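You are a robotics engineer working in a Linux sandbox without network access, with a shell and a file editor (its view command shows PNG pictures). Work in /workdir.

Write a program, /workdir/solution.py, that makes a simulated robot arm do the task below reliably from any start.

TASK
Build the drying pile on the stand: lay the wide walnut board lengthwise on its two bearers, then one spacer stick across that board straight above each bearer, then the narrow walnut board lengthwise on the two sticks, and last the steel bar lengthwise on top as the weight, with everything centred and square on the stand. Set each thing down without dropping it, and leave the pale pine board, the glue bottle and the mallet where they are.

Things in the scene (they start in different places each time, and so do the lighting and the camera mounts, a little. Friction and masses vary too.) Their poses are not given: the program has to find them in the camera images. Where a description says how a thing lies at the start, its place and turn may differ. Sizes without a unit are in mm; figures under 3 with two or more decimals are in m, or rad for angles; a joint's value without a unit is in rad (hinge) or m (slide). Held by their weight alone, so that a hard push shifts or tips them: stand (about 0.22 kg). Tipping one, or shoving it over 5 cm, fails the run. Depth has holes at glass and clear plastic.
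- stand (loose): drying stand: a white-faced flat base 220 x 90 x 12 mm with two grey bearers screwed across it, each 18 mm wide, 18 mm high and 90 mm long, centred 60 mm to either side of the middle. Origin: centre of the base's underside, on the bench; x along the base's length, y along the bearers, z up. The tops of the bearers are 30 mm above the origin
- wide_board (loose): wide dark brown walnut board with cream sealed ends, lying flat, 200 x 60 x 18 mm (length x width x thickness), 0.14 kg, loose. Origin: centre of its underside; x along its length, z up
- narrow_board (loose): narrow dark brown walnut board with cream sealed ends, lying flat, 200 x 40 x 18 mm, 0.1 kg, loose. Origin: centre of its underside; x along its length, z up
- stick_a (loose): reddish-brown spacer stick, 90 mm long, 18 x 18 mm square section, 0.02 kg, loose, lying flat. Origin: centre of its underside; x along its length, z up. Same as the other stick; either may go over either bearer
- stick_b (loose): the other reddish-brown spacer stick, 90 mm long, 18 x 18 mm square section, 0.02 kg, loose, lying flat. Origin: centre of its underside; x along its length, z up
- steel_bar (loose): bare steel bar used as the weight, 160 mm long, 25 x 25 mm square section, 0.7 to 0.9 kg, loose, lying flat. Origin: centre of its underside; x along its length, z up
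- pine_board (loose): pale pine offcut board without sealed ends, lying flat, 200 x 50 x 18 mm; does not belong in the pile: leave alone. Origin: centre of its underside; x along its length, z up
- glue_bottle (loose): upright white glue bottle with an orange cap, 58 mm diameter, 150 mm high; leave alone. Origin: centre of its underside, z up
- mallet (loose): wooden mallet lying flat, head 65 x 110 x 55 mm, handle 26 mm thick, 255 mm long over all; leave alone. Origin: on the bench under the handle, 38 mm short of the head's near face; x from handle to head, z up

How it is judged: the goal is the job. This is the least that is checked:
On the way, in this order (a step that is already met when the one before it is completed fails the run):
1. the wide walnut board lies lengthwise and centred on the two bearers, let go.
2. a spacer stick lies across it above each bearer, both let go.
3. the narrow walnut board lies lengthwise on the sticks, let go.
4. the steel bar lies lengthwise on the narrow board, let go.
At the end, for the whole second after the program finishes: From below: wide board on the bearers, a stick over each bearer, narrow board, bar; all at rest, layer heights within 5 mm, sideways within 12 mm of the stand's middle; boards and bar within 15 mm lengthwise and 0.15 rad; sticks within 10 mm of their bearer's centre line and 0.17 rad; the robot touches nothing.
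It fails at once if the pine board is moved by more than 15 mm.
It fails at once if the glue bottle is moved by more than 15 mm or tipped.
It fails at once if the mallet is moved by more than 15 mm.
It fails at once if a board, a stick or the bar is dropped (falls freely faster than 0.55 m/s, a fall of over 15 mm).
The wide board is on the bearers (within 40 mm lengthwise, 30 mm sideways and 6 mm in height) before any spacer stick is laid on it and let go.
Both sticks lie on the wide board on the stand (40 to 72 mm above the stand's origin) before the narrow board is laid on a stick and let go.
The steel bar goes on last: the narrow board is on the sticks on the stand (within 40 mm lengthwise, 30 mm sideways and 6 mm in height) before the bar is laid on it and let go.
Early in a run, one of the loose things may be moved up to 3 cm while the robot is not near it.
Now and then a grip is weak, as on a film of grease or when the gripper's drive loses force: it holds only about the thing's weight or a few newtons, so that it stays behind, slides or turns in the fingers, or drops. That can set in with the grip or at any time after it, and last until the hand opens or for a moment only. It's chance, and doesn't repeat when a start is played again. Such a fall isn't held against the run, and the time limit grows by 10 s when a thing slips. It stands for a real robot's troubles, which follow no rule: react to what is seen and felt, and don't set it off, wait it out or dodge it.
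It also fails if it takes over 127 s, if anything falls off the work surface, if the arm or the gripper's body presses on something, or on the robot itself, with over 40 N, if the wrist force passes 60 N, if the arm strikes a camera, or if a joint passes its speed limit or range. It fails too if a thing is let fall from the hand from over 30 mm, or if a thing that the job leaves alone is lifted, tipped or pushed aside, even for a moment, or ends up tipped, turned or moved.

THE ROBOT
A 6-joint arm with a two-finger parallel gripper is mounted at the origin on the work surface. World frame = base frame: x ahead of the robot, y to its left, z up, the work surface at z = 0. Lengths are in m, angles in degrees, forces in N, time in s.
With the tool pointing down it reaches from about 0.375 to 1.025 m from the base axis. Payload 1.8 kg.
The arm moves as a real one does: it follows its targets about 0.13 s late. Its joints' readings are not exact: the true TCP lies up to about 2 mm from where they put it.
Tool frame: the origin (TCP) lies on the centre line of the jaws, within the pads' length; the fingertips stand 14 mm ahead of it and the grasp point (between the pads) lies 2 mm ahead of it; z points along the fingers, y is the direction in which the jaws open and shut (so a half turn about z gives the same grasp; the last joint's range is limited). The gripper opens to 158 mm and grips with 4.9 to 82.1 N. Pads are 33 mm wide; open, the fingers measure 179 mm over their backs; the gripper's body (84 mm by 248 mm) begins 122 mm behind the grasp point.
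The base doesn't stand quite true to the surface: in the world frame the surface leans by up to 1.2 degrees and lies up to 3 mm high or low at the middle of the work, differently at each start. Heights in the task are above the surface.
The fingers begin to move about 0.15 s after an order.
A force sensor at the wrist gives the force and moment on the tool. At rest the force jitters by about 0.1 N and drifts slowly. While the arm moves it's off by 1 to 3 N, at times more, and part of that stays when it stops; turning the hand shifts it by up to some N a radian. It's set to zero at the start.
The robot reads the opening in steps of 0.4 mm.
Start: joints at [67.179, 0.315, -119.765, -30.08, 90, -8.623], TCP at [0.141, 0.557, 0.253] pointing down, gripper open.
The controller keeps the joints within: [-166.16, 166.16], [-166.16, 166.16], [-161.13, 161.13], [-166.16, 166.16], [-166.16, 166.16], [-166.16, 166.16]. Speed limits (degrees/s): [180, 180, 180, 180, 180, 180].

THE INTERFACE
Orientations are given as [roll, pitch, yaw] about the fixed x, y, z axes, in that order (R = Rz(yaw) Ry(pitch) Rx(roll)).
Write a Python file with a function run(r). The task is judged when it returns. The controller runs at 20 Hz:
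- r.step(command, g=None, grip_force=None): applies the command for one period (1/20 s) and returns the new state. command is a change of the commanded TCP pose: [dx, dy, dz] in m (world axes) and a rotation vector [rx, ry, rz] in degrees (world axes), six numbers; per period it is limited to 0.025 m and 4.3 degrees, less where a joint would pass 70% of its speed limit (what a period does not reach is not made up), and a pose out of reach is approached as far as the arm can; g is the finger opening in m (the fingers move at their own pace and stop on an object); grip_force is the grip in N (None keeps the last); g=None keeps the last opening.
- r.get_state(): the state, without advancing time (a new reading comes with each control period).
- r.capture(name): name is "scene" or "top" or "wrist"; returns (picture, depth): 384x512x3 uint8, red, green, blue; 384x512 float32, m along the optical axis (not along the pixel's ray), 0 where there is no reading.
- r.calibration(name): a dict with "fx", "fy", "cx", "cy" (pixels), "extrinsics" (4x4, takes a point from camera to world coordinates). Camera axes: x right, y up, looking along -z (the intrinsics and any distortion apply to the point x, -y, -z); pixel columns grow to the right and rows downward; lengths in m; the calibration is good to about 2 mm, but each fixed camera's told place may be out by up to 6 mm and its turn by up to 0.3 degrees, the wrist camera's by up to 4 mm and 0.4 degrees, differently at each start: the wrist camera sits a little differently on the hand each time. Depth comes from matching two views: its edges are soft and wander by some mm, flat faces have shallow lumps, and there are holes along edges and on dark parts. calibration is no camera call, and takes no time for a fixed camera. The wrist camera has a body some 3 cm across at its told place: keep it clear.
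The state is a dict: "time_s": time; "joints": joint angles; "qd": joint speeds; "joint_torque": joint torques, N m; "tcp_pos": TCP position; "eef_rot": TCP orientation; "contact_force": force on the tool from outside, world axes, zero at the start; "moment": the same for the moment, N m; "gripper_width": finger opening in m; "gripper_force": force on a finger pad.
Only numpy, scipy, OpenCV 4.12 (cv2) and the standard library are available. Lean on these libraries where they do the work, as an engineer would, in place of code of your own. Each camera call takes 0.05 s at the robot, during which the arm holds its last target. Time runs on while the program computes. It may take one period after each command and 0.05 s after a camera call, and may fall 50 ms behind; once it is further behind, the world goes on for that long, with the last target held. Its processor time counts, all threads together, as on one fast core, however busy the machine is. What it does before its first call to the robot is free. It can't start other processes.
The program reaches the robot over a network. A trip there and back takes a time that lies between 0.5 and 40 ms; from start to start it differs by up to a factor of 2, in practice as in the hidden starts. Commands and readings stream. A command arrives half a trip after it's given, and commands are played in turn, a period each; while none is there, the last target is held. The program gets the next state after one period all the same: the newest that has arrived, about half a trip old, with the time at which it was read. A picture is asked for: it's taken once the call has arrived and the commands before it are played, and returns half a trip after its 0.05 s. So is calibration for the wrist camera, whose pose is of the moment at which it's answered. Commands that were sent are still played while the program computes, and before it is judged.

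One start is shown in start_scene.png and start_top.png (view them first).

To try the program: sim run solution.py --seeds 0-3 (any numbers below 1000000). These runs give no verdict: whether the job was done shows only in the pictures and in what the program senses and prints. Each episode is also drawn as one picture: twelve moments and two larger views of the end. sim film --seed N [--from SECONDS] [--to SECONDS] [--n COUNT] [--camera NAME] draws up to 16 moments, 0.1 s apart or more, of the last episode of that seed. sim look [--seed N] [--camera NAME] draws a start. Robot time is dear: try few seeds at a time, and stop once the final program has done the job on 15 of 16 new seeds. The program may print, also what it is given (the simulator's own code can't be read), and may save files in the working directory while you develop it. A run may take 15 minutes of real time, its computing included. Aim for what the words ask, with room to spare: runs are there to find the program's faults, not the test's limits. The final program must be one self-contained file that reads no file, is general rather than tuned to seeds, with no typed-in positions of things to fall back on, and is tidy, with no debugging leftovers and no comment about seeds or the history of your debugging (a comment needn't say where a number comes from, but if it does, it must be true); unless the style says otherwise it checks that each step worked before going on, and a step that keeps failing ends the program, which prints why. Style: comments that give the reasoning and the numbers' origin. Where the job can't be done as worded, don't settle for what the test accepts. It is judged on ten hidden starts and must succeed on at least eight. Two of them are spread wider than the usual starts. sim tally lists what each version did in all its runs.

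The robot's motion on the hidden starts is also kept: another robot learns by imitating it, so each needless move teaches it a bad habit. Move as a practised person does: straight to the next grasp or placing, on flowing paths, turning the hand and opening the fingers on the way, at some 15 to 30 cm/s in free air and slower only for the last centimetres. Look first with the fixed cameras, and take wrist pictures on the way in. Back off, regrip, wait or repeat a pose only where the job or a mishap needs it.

View /workdir/start_scene.png

View /workdir/start_top.png

```bash
cd /workdir; ls -la; sim --help; sim run --help; sim look --help; sim film --help; python3 -V; nproc; python3 -c "import matplotlib"
```

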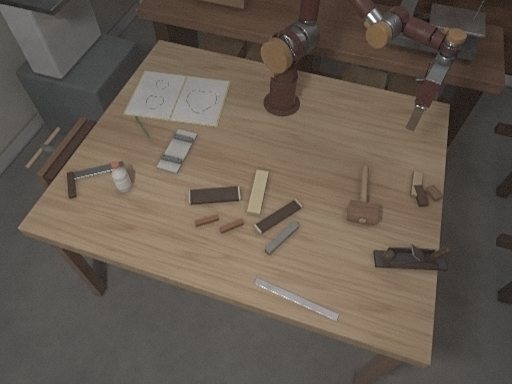

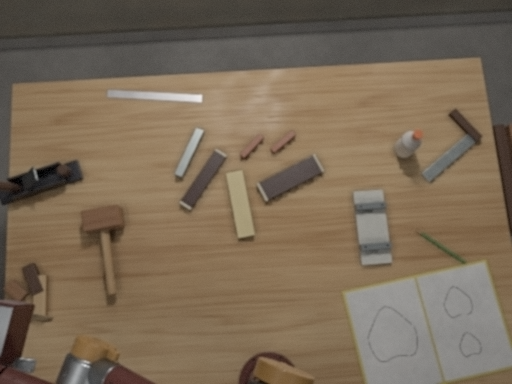

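```text
total 504
drwxr-xr-x  3 agent agent   4096 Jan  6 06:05 .
drwxr-xr-x 23 root  root    4096 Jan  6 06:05 ..
drwxr-xr-x  2 agent agent   4096 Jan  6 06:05 pics
-rw-r--r--  1 agent agent 264439 Jan  1  1970 start_scene.png
-rw-r--r--  1 agent agent 234674 Jan  1  1970 start_top.png
usage: sim [-h] {run,look,film,tally} ...

positional arguments:
  {run,look,film,tally}

options:
  -h, --help            show this help message and exit
usage: sim run [-h] [--seeds SEEDS] [--film] program

positional arguments:
  program

options:
  -h, --help     show this help message and exit
  --seeds SEEDS
  --film
usage: sim look [-h] [--seed SEED] [--camera CAMERA]

options:
  -h, --help       show this help message and exit
  --seed SEED
  --camera CAMERA
usage: sim film [-h] [--seed SEED] [--from START] [--to STOP] [--n N]
                [--camera CAMERA]

options:
  -h, --help       show this help message and exit
  --seed SEED
  --from START
  --to STOP
  --n N
  --camera CAMERA
Python 3.13.15
4
Traceback (most recent call last):
  File "<string>", line 1, in <module>
    import matplotlib
ModuleNotFoundError: No module named 'matplotlib'
```

```bash
cd /workdir; mkdir -p data; cat > cap.py <<'E'
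import numpy as np, pickle, time, os
def run(r):
    d={'st':r.get_state()}
    for n in ('top','scene','wrist'):
        d[n]=[r.capture(n) for _ in range(2)]
        d[n+'_cal']=r.calibration(n)
    d['st2']=r.get_state()
    k=len(os.listdir('/workdir/data'))
    pickle.dump(d,open('/workdir/data/cap%d.pkl'%k,'wb'))
    if k==0:
        print(d['st'],d['st2'])
        for n in ('top','scene','wrist'): print(n,d[n+'_cal'])
E
sim run cap.py --seeds 0-7; ls data pics; sim tally
```

```text
seed 0: ran (1.77 s)
  peaks (forces smoothed over 0.04 s; joint_speed as a share of its limit): {'wrist_N': 0.69, 'joint_speed': 0.0}
seed 1: ran (1.74 s)
  peaks (forces smoothed over 0.04 s; joint_speed as a share of its limit): {'wrist_N': 0.74, 'joint_speed': 0.0}
seed 2: ran (1.79 s)
  peaks (forces smoothed over 0.04 s; joint_speed as a share of its limit): {'wrist_N': 0.69, 'joint_speed': 0.0}
seed 3: ran (1.72 s)
  peaks (forces smoothed over 0.04 s; joint_speed as a share of its limit): {'wrist_N': 0.31, 'joint_speed': 0.0}
  printed:
    {'time_s': 0.0, 'joints': array([  67.17150041,    0.60786851, -119.79335272,  -29.7071002 ,
             89.99732728,   -8.62325073]), 'qd': array([-0.31885299,  0.1326703 , -0.11954206,  0.14578687, -0.44922632,
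           -0.09920771]), 'joint_torque': array([ 5.45264037e-01, -2.54544834e+01,  3.14358347e+01, -5.43304702e+00,
            3.50084390e-02, -7.96066487e-04]), 'tcp_pos': array([0.14015828, 0.55518175, 0.24804338]), 'eef_rot': array([-179.8985634 ,    0.68667478,   75.79537518]), 'contact_force': array([0., 0., 0.]), 'moment': array([-0.011468  ,  0.0017962 ,  0.00874234]), 'gripper_force': 0.0, 'gripper_width': 0.157976} {'time_s': 0.4083, 'joints': array([  67.16504065,    0.61276974, -119.75195496,  -29.70239723,
             89.99118134,   -8.62192165]), 'qd': array([ 0.15597872, -0.00867962,  0.07769934,  0.1406667 ,  0.21174053,
            0.11142923]), 'joint_torque': array([ 5.46442117e-01, -2.54654279e+01,  3.06318359e+01, -5.43785982e+00,
            3.21936021e-02, -3.89521556e-03]), 'tcp_pos': array([0.14038079, 0.55546521, 0.24838446]), 'eef_rot': array([-179.90942274,    0.65616428,   75.78753193]), 'contact_force': array([ 0.04924766, -0.00861601, -0.34334718]), 'moment': array([ 0.000428  , -0.00600251, -0.01395244]), 'gripper_force': 0.0, 'gripper_width': 0.157976}
    top {'fx': 509.95878588735957, 'fy': 509.95878588735957, 'cx': 251.1932243156511, 'cy': 194.60186713756096, 'extrinsics': array([[ 0.02317594,  0.98028977, -0.19620101,  0.21919917],
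           [-0.99969808,  0.02112224, -0.01255358,  0.02062268],
           [-0.00816194,  0.19643272,  0.98048333,  1.5324888 ],
           [ 0.        ,  0.        ,  0.        ,  1.        ]])}
    scene {'fx': 401.97353451633603, 'fy': 401.97353451633603, 'cx': 252.39400580012588, 'cy': 186.9086960523922, 'extrinsics': array([[-0.29021603, -0.81068098,  0.50849878,  1.34345535],
           [ 0.95694538, -0.2427985 ,  0.15907367,  0.2671325 ],
           [-0.00549526,  0.53277128,  0.84624143,  1.35554887],
           [ 0.        ,  0.        ,  0.        ,  1.        ]])}
    wrist {'fx': 384.59069087283376, 'fy': 384.59069087283376, 'cx': 254.1775114291388, 'cy': 202.08651706426858, 'extrinsics': array([[ 0.96950267,  0.2381076 ,  0.05804605,  0.142164  ],
           [-0.24507708,  0.9432002 ,  0.22430028,  0.63541211],
           [-0.00134144, -0.23168547,  0.97278982,  0.46120836],
           [ 0.        ,  0.        ,  0.        ,  1.        ]])}
seed 4: ran (1.77 s)
  peaks (forces smoothed over 0.04 s; joint_speed as a share of its limit): {'wrist_N': 2.57, 'joint_speed': 0.01}
seed 5: ran (1.76 s)
  peaks (forces smoothed over 0.04 s; joint_speed as a share of its limit): {'wrist_N': 2.56, 'joint_speed': 0.01}
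seed 6: ran (1.72 s)
  peaks (forces smoothed over 0.04 s; joint_speed as a share of its limit): {'wrist_N': 0.72, 'joint_speed': 0.0}
seed 7: ran (1.79 s)
  peaks (forces smoothed over 0.04 s; joint_speed as a share of its limit): {'wrist_N': 0.32, 'joint_speed': 0.0}
8 run
data:
cap0.pkl
cap1.pkl
cap2.pkl
cap3.pkl
cap4.pkl
cap5.pkl
cap6.pkl
cap7.pkl

pics:
version 1, cap.py: 8 runs, on seeds 0-7; peak wrist force 3 N, highest fall 0 mm, largest shift of a thing to be left alone 0 mm
The program as it stands hasn't run.
```

```bash
cd /workdir; cat > v.py <<'E'
import pickle,numpy as np,cv2
D=[pickle.load(open('data/cap%d.pkl'%k,'rb')) for k in range(8)]
for n in ('top','scene','wrist'):
    im=[d[n][0][0][...,::-1] for d in D]
    cv2.imwrite('pics/all_%s.png'%n,np.vstack([np.hstack(im[i:i+3]) if i<6 else np.hstack(im[6:]+[im[0]*0]) for i in (0,3,6)]))
def cloud(dep,c):
    v,u=np.mgrid[:384,:512]
    P=np.stack([(u-c['cx'])/c['fx']*dep,-(v-c['cy'])/c['fy']*dep,-dep],-1)
    E=c['extrinsics'];return P@E[:3,:3].T+E[:3,3]
o=[]
for n in ('top','scene','wrist'):
  row=[]
  for d in D[:2]:
    dep=d[n][0][1];P=cloud(dep,d[n+'_cal'])
    h=cv2.applyColorMap(np.clip((P[...,2]+.02)/.07*255,0,255).astype('u1'),cv2.COLORMAP_TURBO);h[dep==0]=0
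    row.append(h)
    m=(dep>0)&(d[n][1][1]>0);print(n,np.median(np.abs(dep-d[n][1][1])[m]),d[n+'_cal'])
  o.append(np.vstack(row))
cv2.imwrite('pics/h.png',np.hstack(o))
E
python3 v.py
```

View /workdir/pics/all_top.png

View /workdir/pics/all_scene.png

View /workdir/pics/h.png

View /workdir/pics/all_wrist.png

```text
top 0.0043992996 {'fx': 509.95878588735957, 'fy': 509.95878588735957, 'cx': 251.1932243156511, 'cy': 194.60186713756096, 'extrinsics': array([[ 0.02317594,  0.98028977, -0.19620101,  0.21919917],
       [-0.99969808,  0.02112224, -0.01255358,  0.02062268],
       [-0.00816194,  0.19643272,  0.98048333,  1.5324888 ],
       [ 0.        ,  0.        ,  0.        ,  1.        ]])}
top 0.004300475 {'fx': 509.95878588735957, 'fy': 509.95878588735957, 'cx': 251.1932243156511, 'cy': 194.60186713756096, 'extrinsics': array([[-0.00728877,  0.9805021 , -0.19637336,  0.24328015],
       [-0.99992007, -0.00917521, -0.00869836,  0.00186435],
       [-0.01033052,  0.19629426,  0.98049061,  1.51608511],
       [ 0.        ,  0.        ,  0.        ,  1.        ]])}
scene 0.0056011677 {'fx': 401.97353451633603, 'fy': 401.97353451633603, 'cx': 252.39400580012588, 'cy': 186.9086960523922, 'extrinsics': array([[-0.29021603, -0.81068098,  0.50849878,  1.34345535],
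       [ 0.95694538, -0.2427985 ,  0.15907367,  0.2671325 ],
       [-0.00549526,  0.53277128,  0.84624143,  1.35554887],
       [ 0.        ,  0.        ,  0.        ,  1.        ]])}
scene 0.005566001 {'fx': 401.97353451633603, 'fy': 401.97353451633603, 'cx': 252.39400580012588, 'cy': 186.9086960523922, 'extrinsics': array([[-0.29899199, -0.79717416,  0.52451611,  1.35216666],
       [ 0.95409534, -0.25980655,  0.14900552,  0.26907148],
       [ 0.01748937,  0.54498984,  0.83826022,  1.35823859],
       [ 0.        ,  0.        ,  0.        ,  1.        ]])}
wrist 0.00087454915 {'fx': 384.59069087283376, 'fy': 384.59069087283376, 'cx': 254.1775114291388, 'cy': 202.08651706426858, 'extrinsics': array([[ 0.96950267,  0.2381076 ,  0.05804605,  0.142164  ],
       [-0.24507708,  0.9432002 ,  0.22430028,  0.63541211],
       [-0.00134144, -0.23168547,  0.97278982,  0.46120836],
       [ 0.        ,  0.        ,  0.        ,  1.        ]])}
wrist 0.0008586347 {'fx': 384.59069087283376, 'fy': 384.59069087283376, 'cx': 254.1775114291388, 'cy': 202.08651706426858, 'extrinsics': array([[ 0.96955193,  0.23740815,  0.06005351,  0.14056899],
       [-0.24487496,  0.94221189,  0.22863293,  0.63203126],
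       [-0.00230381, -0.2363771 ,  0.97165866,  0.45808964],
       [ 0.        ,  0.        ,  0.        ,  1.        ]])}
```

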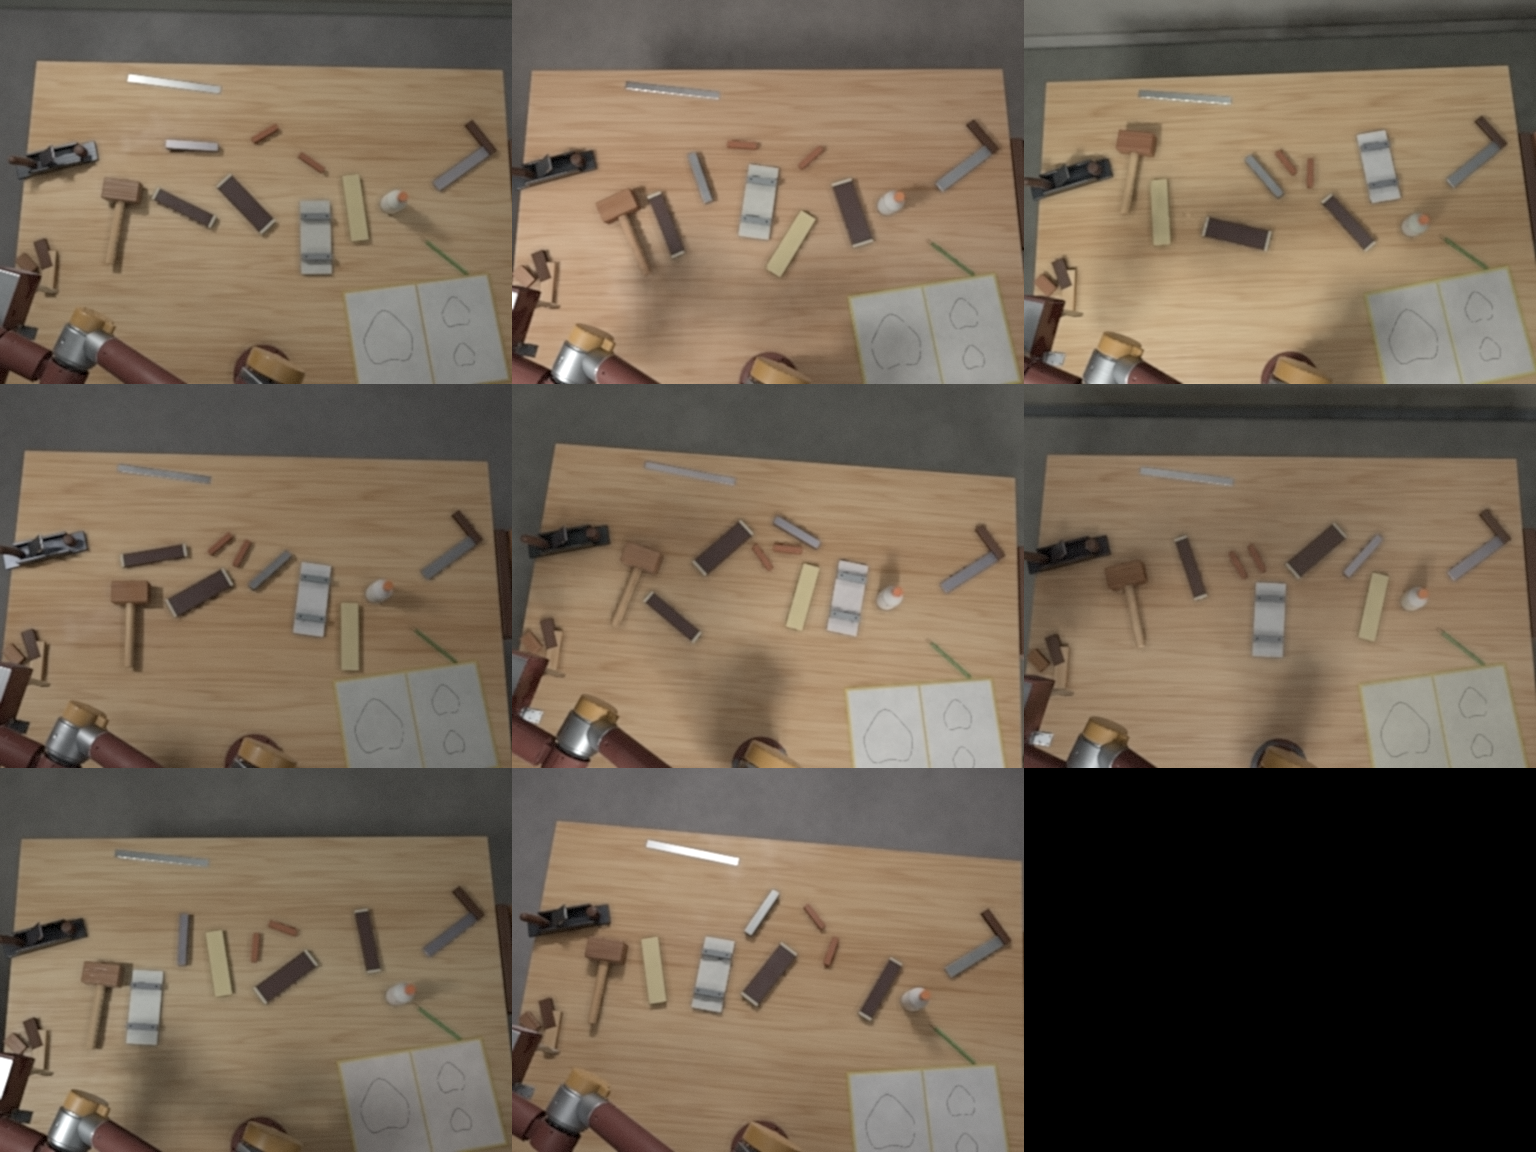

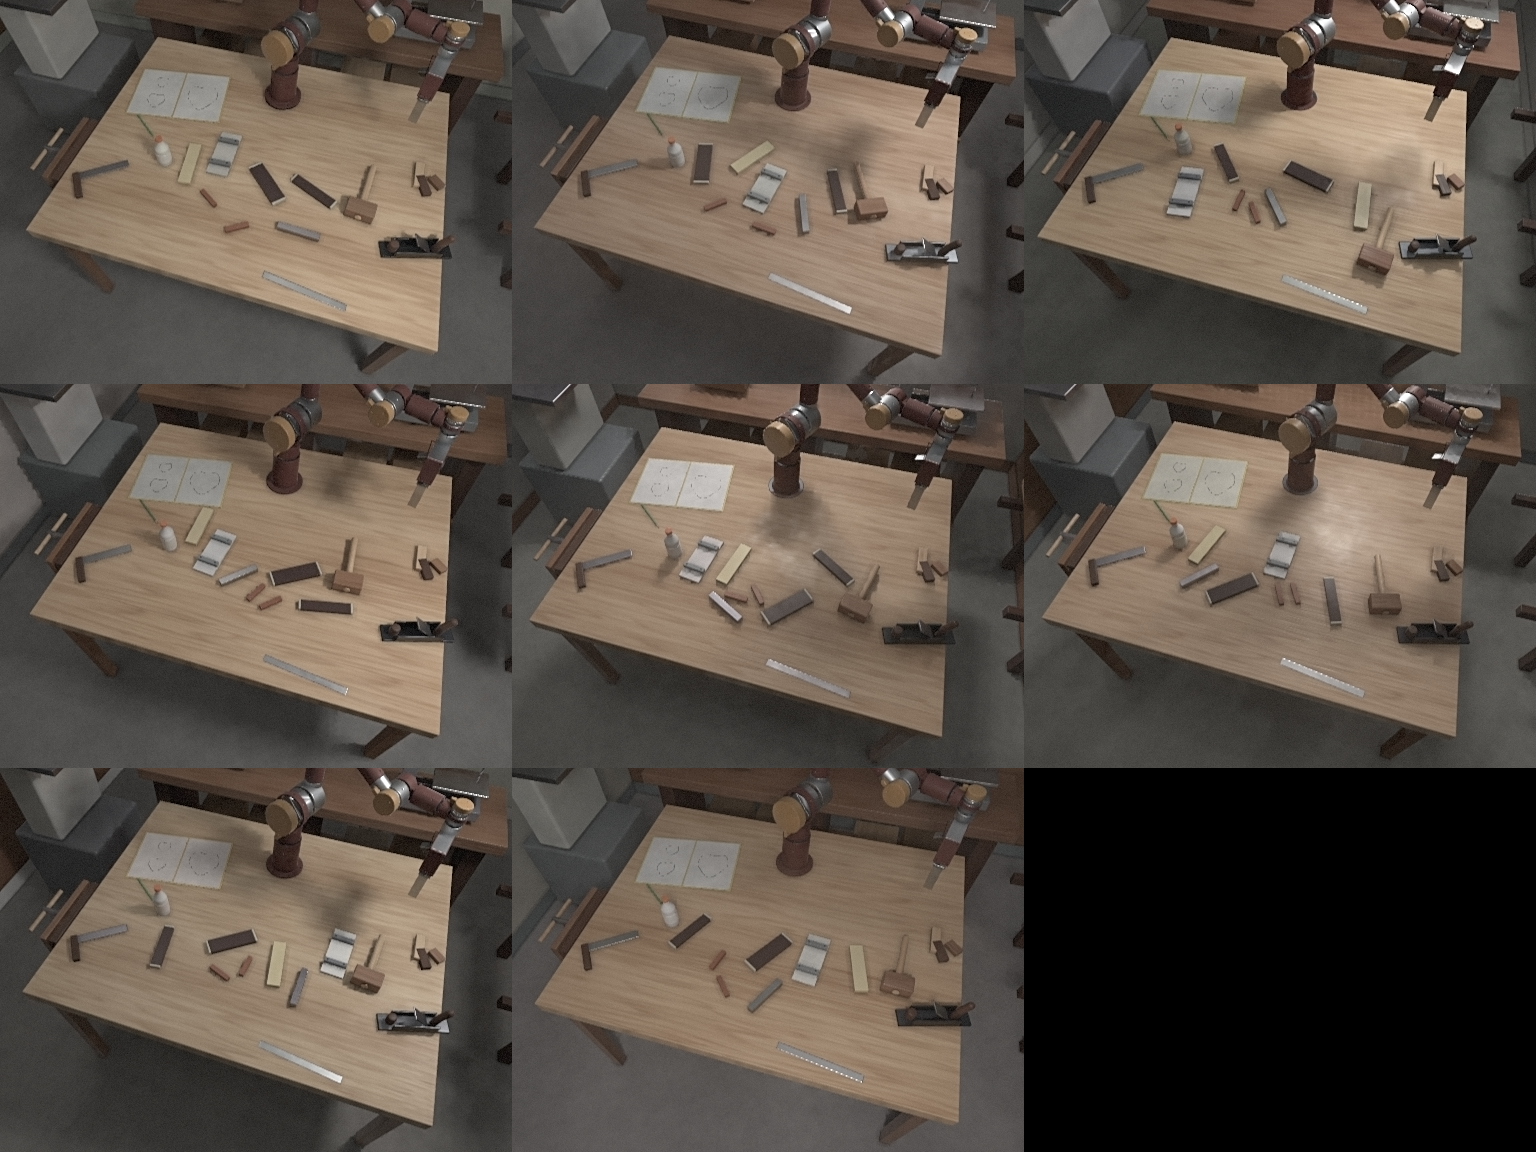

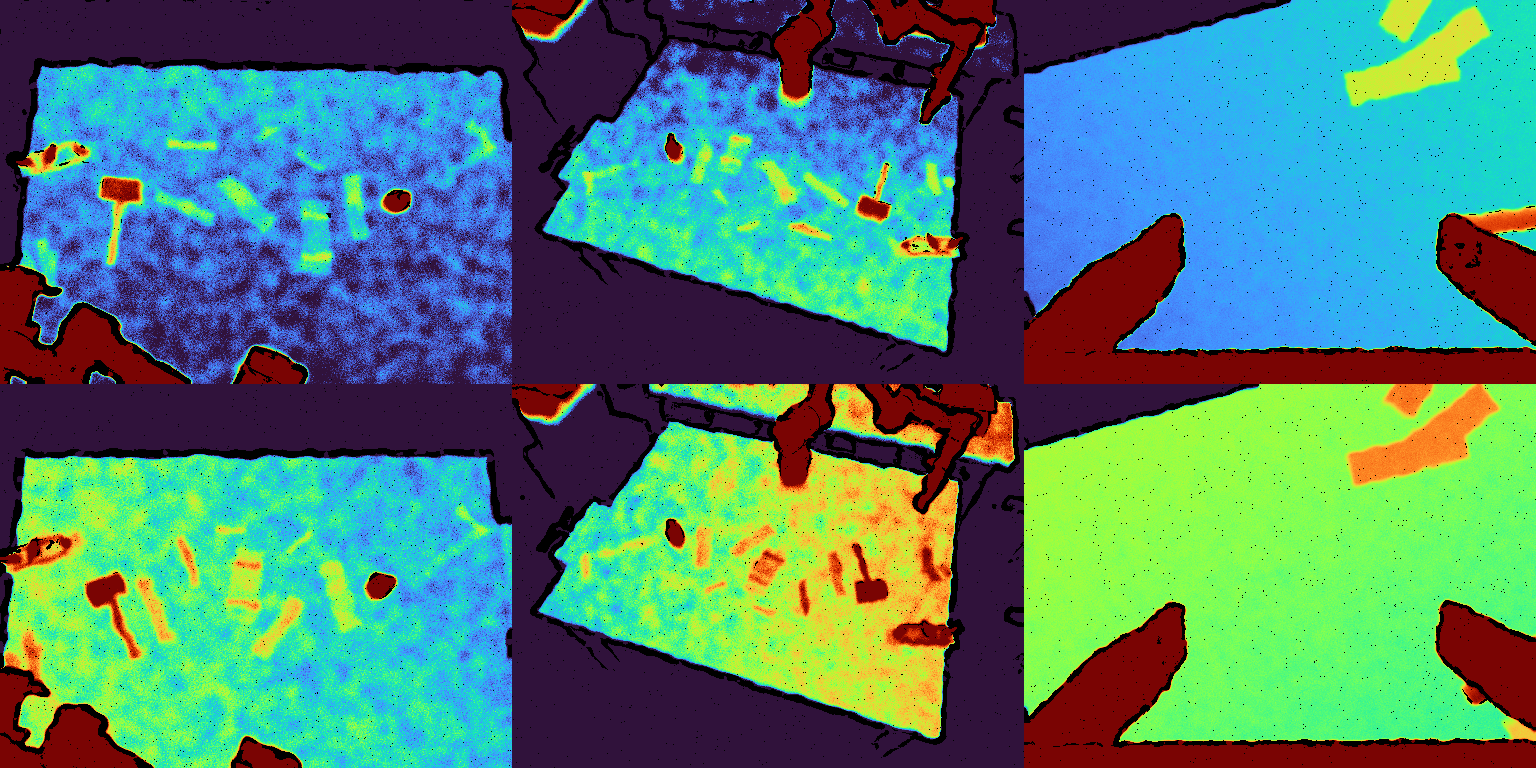

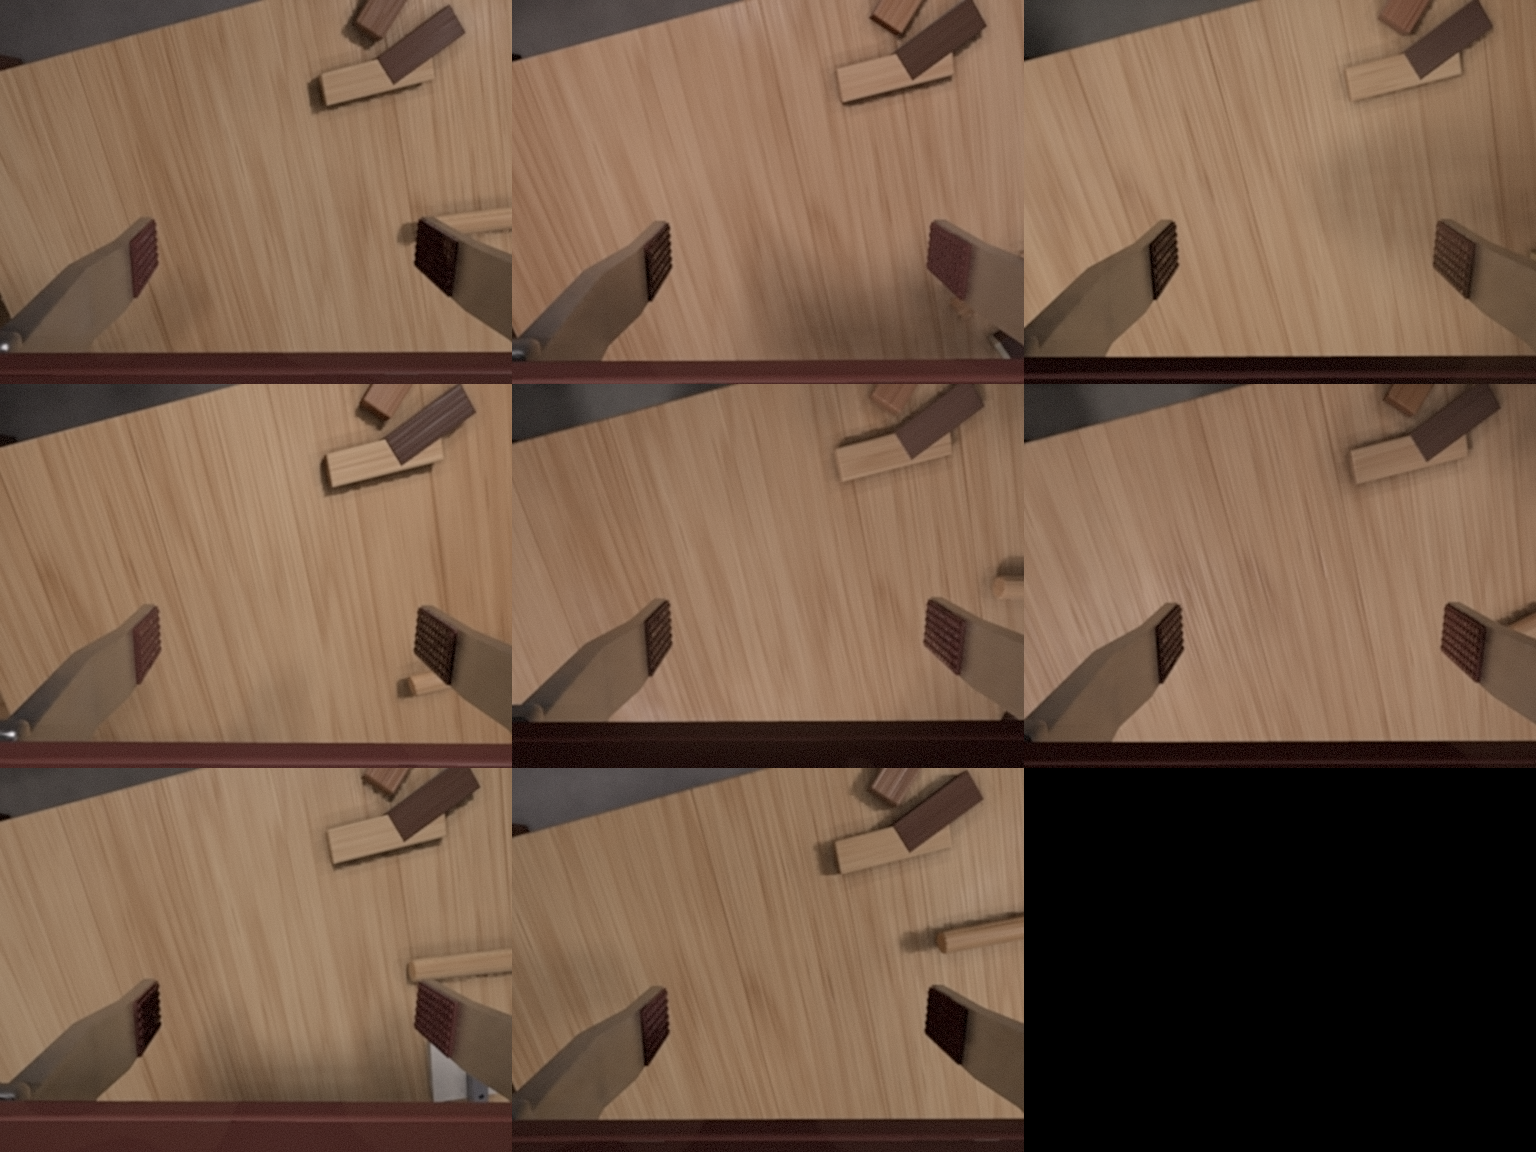

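```bash
cd /workdir; cat > v2.py <<'E'
import pickle,numpy as np,cv2
from scipy.spatial.transform import Rotation as Ro
np.set_printoptions(precision=4,suppress=True,linewidth=150)
D=[pickle.load(open('data/cap%d.pkl'%k,'rb')) for k in range(8)]
def cloud(dep,c,E=None):
    v,u=np.mgrid[:384,:512]
    P=np.stack([(u-c['cx'])/c['fx']*dep,-(v-c['cy'])/c['fy']*dep,-dep],-1)
    E=c['extrinsics'] if E is None else E;return P@E[:3,:3].T+E[:3,3]
def plane(P):
    w=np.abs(P[:,2])<.03
    for t in (.012,.008,.006,.006):
        A=np.c_[P[:,0]-.55,P[:,1],np.ones(len(P))];c=np.linalg.lstsq(A[w],P[w,2],rcond=None)[0];w=np.abs(A@c-P[:,2])<t
    return c
rows=[];fing=[]
for d in D:
    s=d['st2'];T=np.eye(4);T[:3,:3]=Ro.from_euler('xyz',s['eef_rot'],degrees=True).as_matrix();T[:3,3]=s['tcp_pos']
    X=np.linalg.inv(T)@d['wrist_cal']['extrinsics']
    print(X[:3,3],Ro.from_matrix(X[:3,:3]).as_euler('xyz',degrees=True),d['wrist_cal']['fx'],s['time_s'])
    for n in ('top','scene','wrist'):
        c=plane(cloud(d[n][0][1],d[n+'_cal']).reshape(-1,3));print('    ',n,np.degrees(c[:2]),c[2]*1e3,(c@[.14-.55,.55,1])*1e3)
    P=cloud(d['wrist'][0][1],d['wrist_cal'],X).reshape(-1,3);P=P[(P[:,2]<.05)&(P[:,2]>-.19)]
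    a=np.zeros((400,900,3),'u1')
    for p in P:
        cv2.circle(a,(int(300+p[1]*2000),int(330+p[2]*2000)),0,(255,255,255));cv2.circle(a,(int(750+p[0]*2000),int(330+p[2]*2000)),0,(255,255,0) if p[1]>0 else (0,255,255))
    for y in (-.079,.079): cv2.line(a,(int(300+y*2000),0),(int(300+y*2000),400),(0,0,255))
    for y in (-.0165,.0165): cv2.line(a,(int(750+y*2000),0),(int(750+y*2000),400),(0,0,255))
    cv2.line(a,(0,358),(900,358),(0,0,255));fing.append(a)
    im=d['top'][0][0].astype('f4')+1;L=np.log(cv2.GaussianBlur(im,(0,0),.7));L-=np.median(L[100:300,50:450].reshape(-1,3),0)
    f=[L.mean(-1)*100+150,(L[...,0]-L[...,1])*400+128,((L[...,0]+L[...,1])/2-L[...,2])*250+150]
    rows.append(np.hstack([np.clip(x[60:300],0,255).astype('u1') for x in f]))
cv2.imwrite('pics/a.png',np.vstack(rows[:5]))
cv2.imwrite('pics/b.png',np.vstack([np.hstack(fing[i:i+2]) for i in (0,2,4)]))
cv2.imwrite('pics/c.png',np.hstack([cv2.resize(D[7]['scene'][0][0][100:200,120:220,::-1],None,fx=6,fy=6,interpolation=cv2.INTER_CUBIC),cv2.resize(D[7]['scene'][0][0][0:150,350:500,::-1],None,fx=4,fy=4,interpolation=cv2.INTER_CUBIC)]))
E
python3 v2.py
```

View /workdir/pics/a.png

View /workdir/pics/b.png

View /workdir/pics/c.png

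```text
[ 0.0755 -0.0182 -0.2137] [167.2598   0.014   89.9731] 384.59069087283376 0.4083
     top [1.0096 0.1135] -8.511221978347649 -14.646331800596949
     scene [1.1772 0.177 ] -0.5786569906713903 -7.30359757056471
     wrist [1.0419 0.3846] 0.6137641108435506 -3.1502685074514347
[ 0.0755 -0.0182 -0.2137] [167.2624   0.0129  89.9757] 384.59069087283376 0.4667
     top [-0.1495  0.6657] 4.854139318606959 12.314648863058382
     scene [-0.295   0.8519] 15.137889896149868 25.42587710045371
     wrist [-0.2462  0.7557] 2.7560499984554814 11.772411271248712
[ 0.0755 -0.0182 -0.2137] [167.2601   0.0137  89.9749] 384.59069087283376 0.4333
     top [-1.0969  0.1607] -5.39590693910888 3.995527760009575
     scene [-0.9295  0.1006] -1.5292680268077479 6.087246694857893
     wrist [-0.9543  0.0039] 2.3996197346873607 9.266568498260726
[ 0.0755 -0.0182 -0.2137] [167.2603   0.0134  89.9773] 384.59069087283376 0.4833
     top [0.3193 0.7635] 0.8591279607104759 5.90378484043742
     scene [0.183  1.0829] -5.584161437144488 3.500779713449956
     wrist [0.4855 0.8702] 1.0645625419248623 5.9443707106915324
[ 0.0755 -0.0182 -0.2137] [167.2613   0.0149  89.9787] 384.59069087283376 0.4583
     top [-0.8739 -0.2376] 1.6323561722651767 5.605252976928087
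     scene [-0.8549 -0.1876] 6.405312016763525 10.722234290661287
     wrist [-0.6856 -0.2103] 1.3324359578752607 4.219923270516098
[ 0.0755 -0.0182 -0.2137] [167.2583   0.0132  89.9763] 384.59069087283376 0.4083
     top [-0.9062 -0.0999] 10.352063177170928 15.87753171005041
     scene [-0.796   0.2049] 6.002212975492272 13.665510926483035
     wrist [-0.8528  0.2827] 7.605940895487937 16.42159965815965
[ 0.0755 -0.0182 -0.2137] [167.2644   0.0187  89.9781] 384.59069087283376 0.45
     top [-0.119   0.9794] -0.17777584319627823 10.07481862355768
     scene [-0.2342  0.8663] -1.2266101091115282 8.7656662865247
     wrist [0.1205 1.089 ] -3.0809704187587954 6.510499110011192
[ 0.0755 -0.0182 -0.2137] [167.2638   0.0139  89.976 ] 384.59069087283376 0.4833
     top [0.6293 0.8317] -5.872138670786134 -2.3913096190935685
     scene [0.3051 0.9413] 6.7794087695469685 13.631834610161071
     wrist [0.6798 0.8207] 8.709630387902445 11.722663869149482
```

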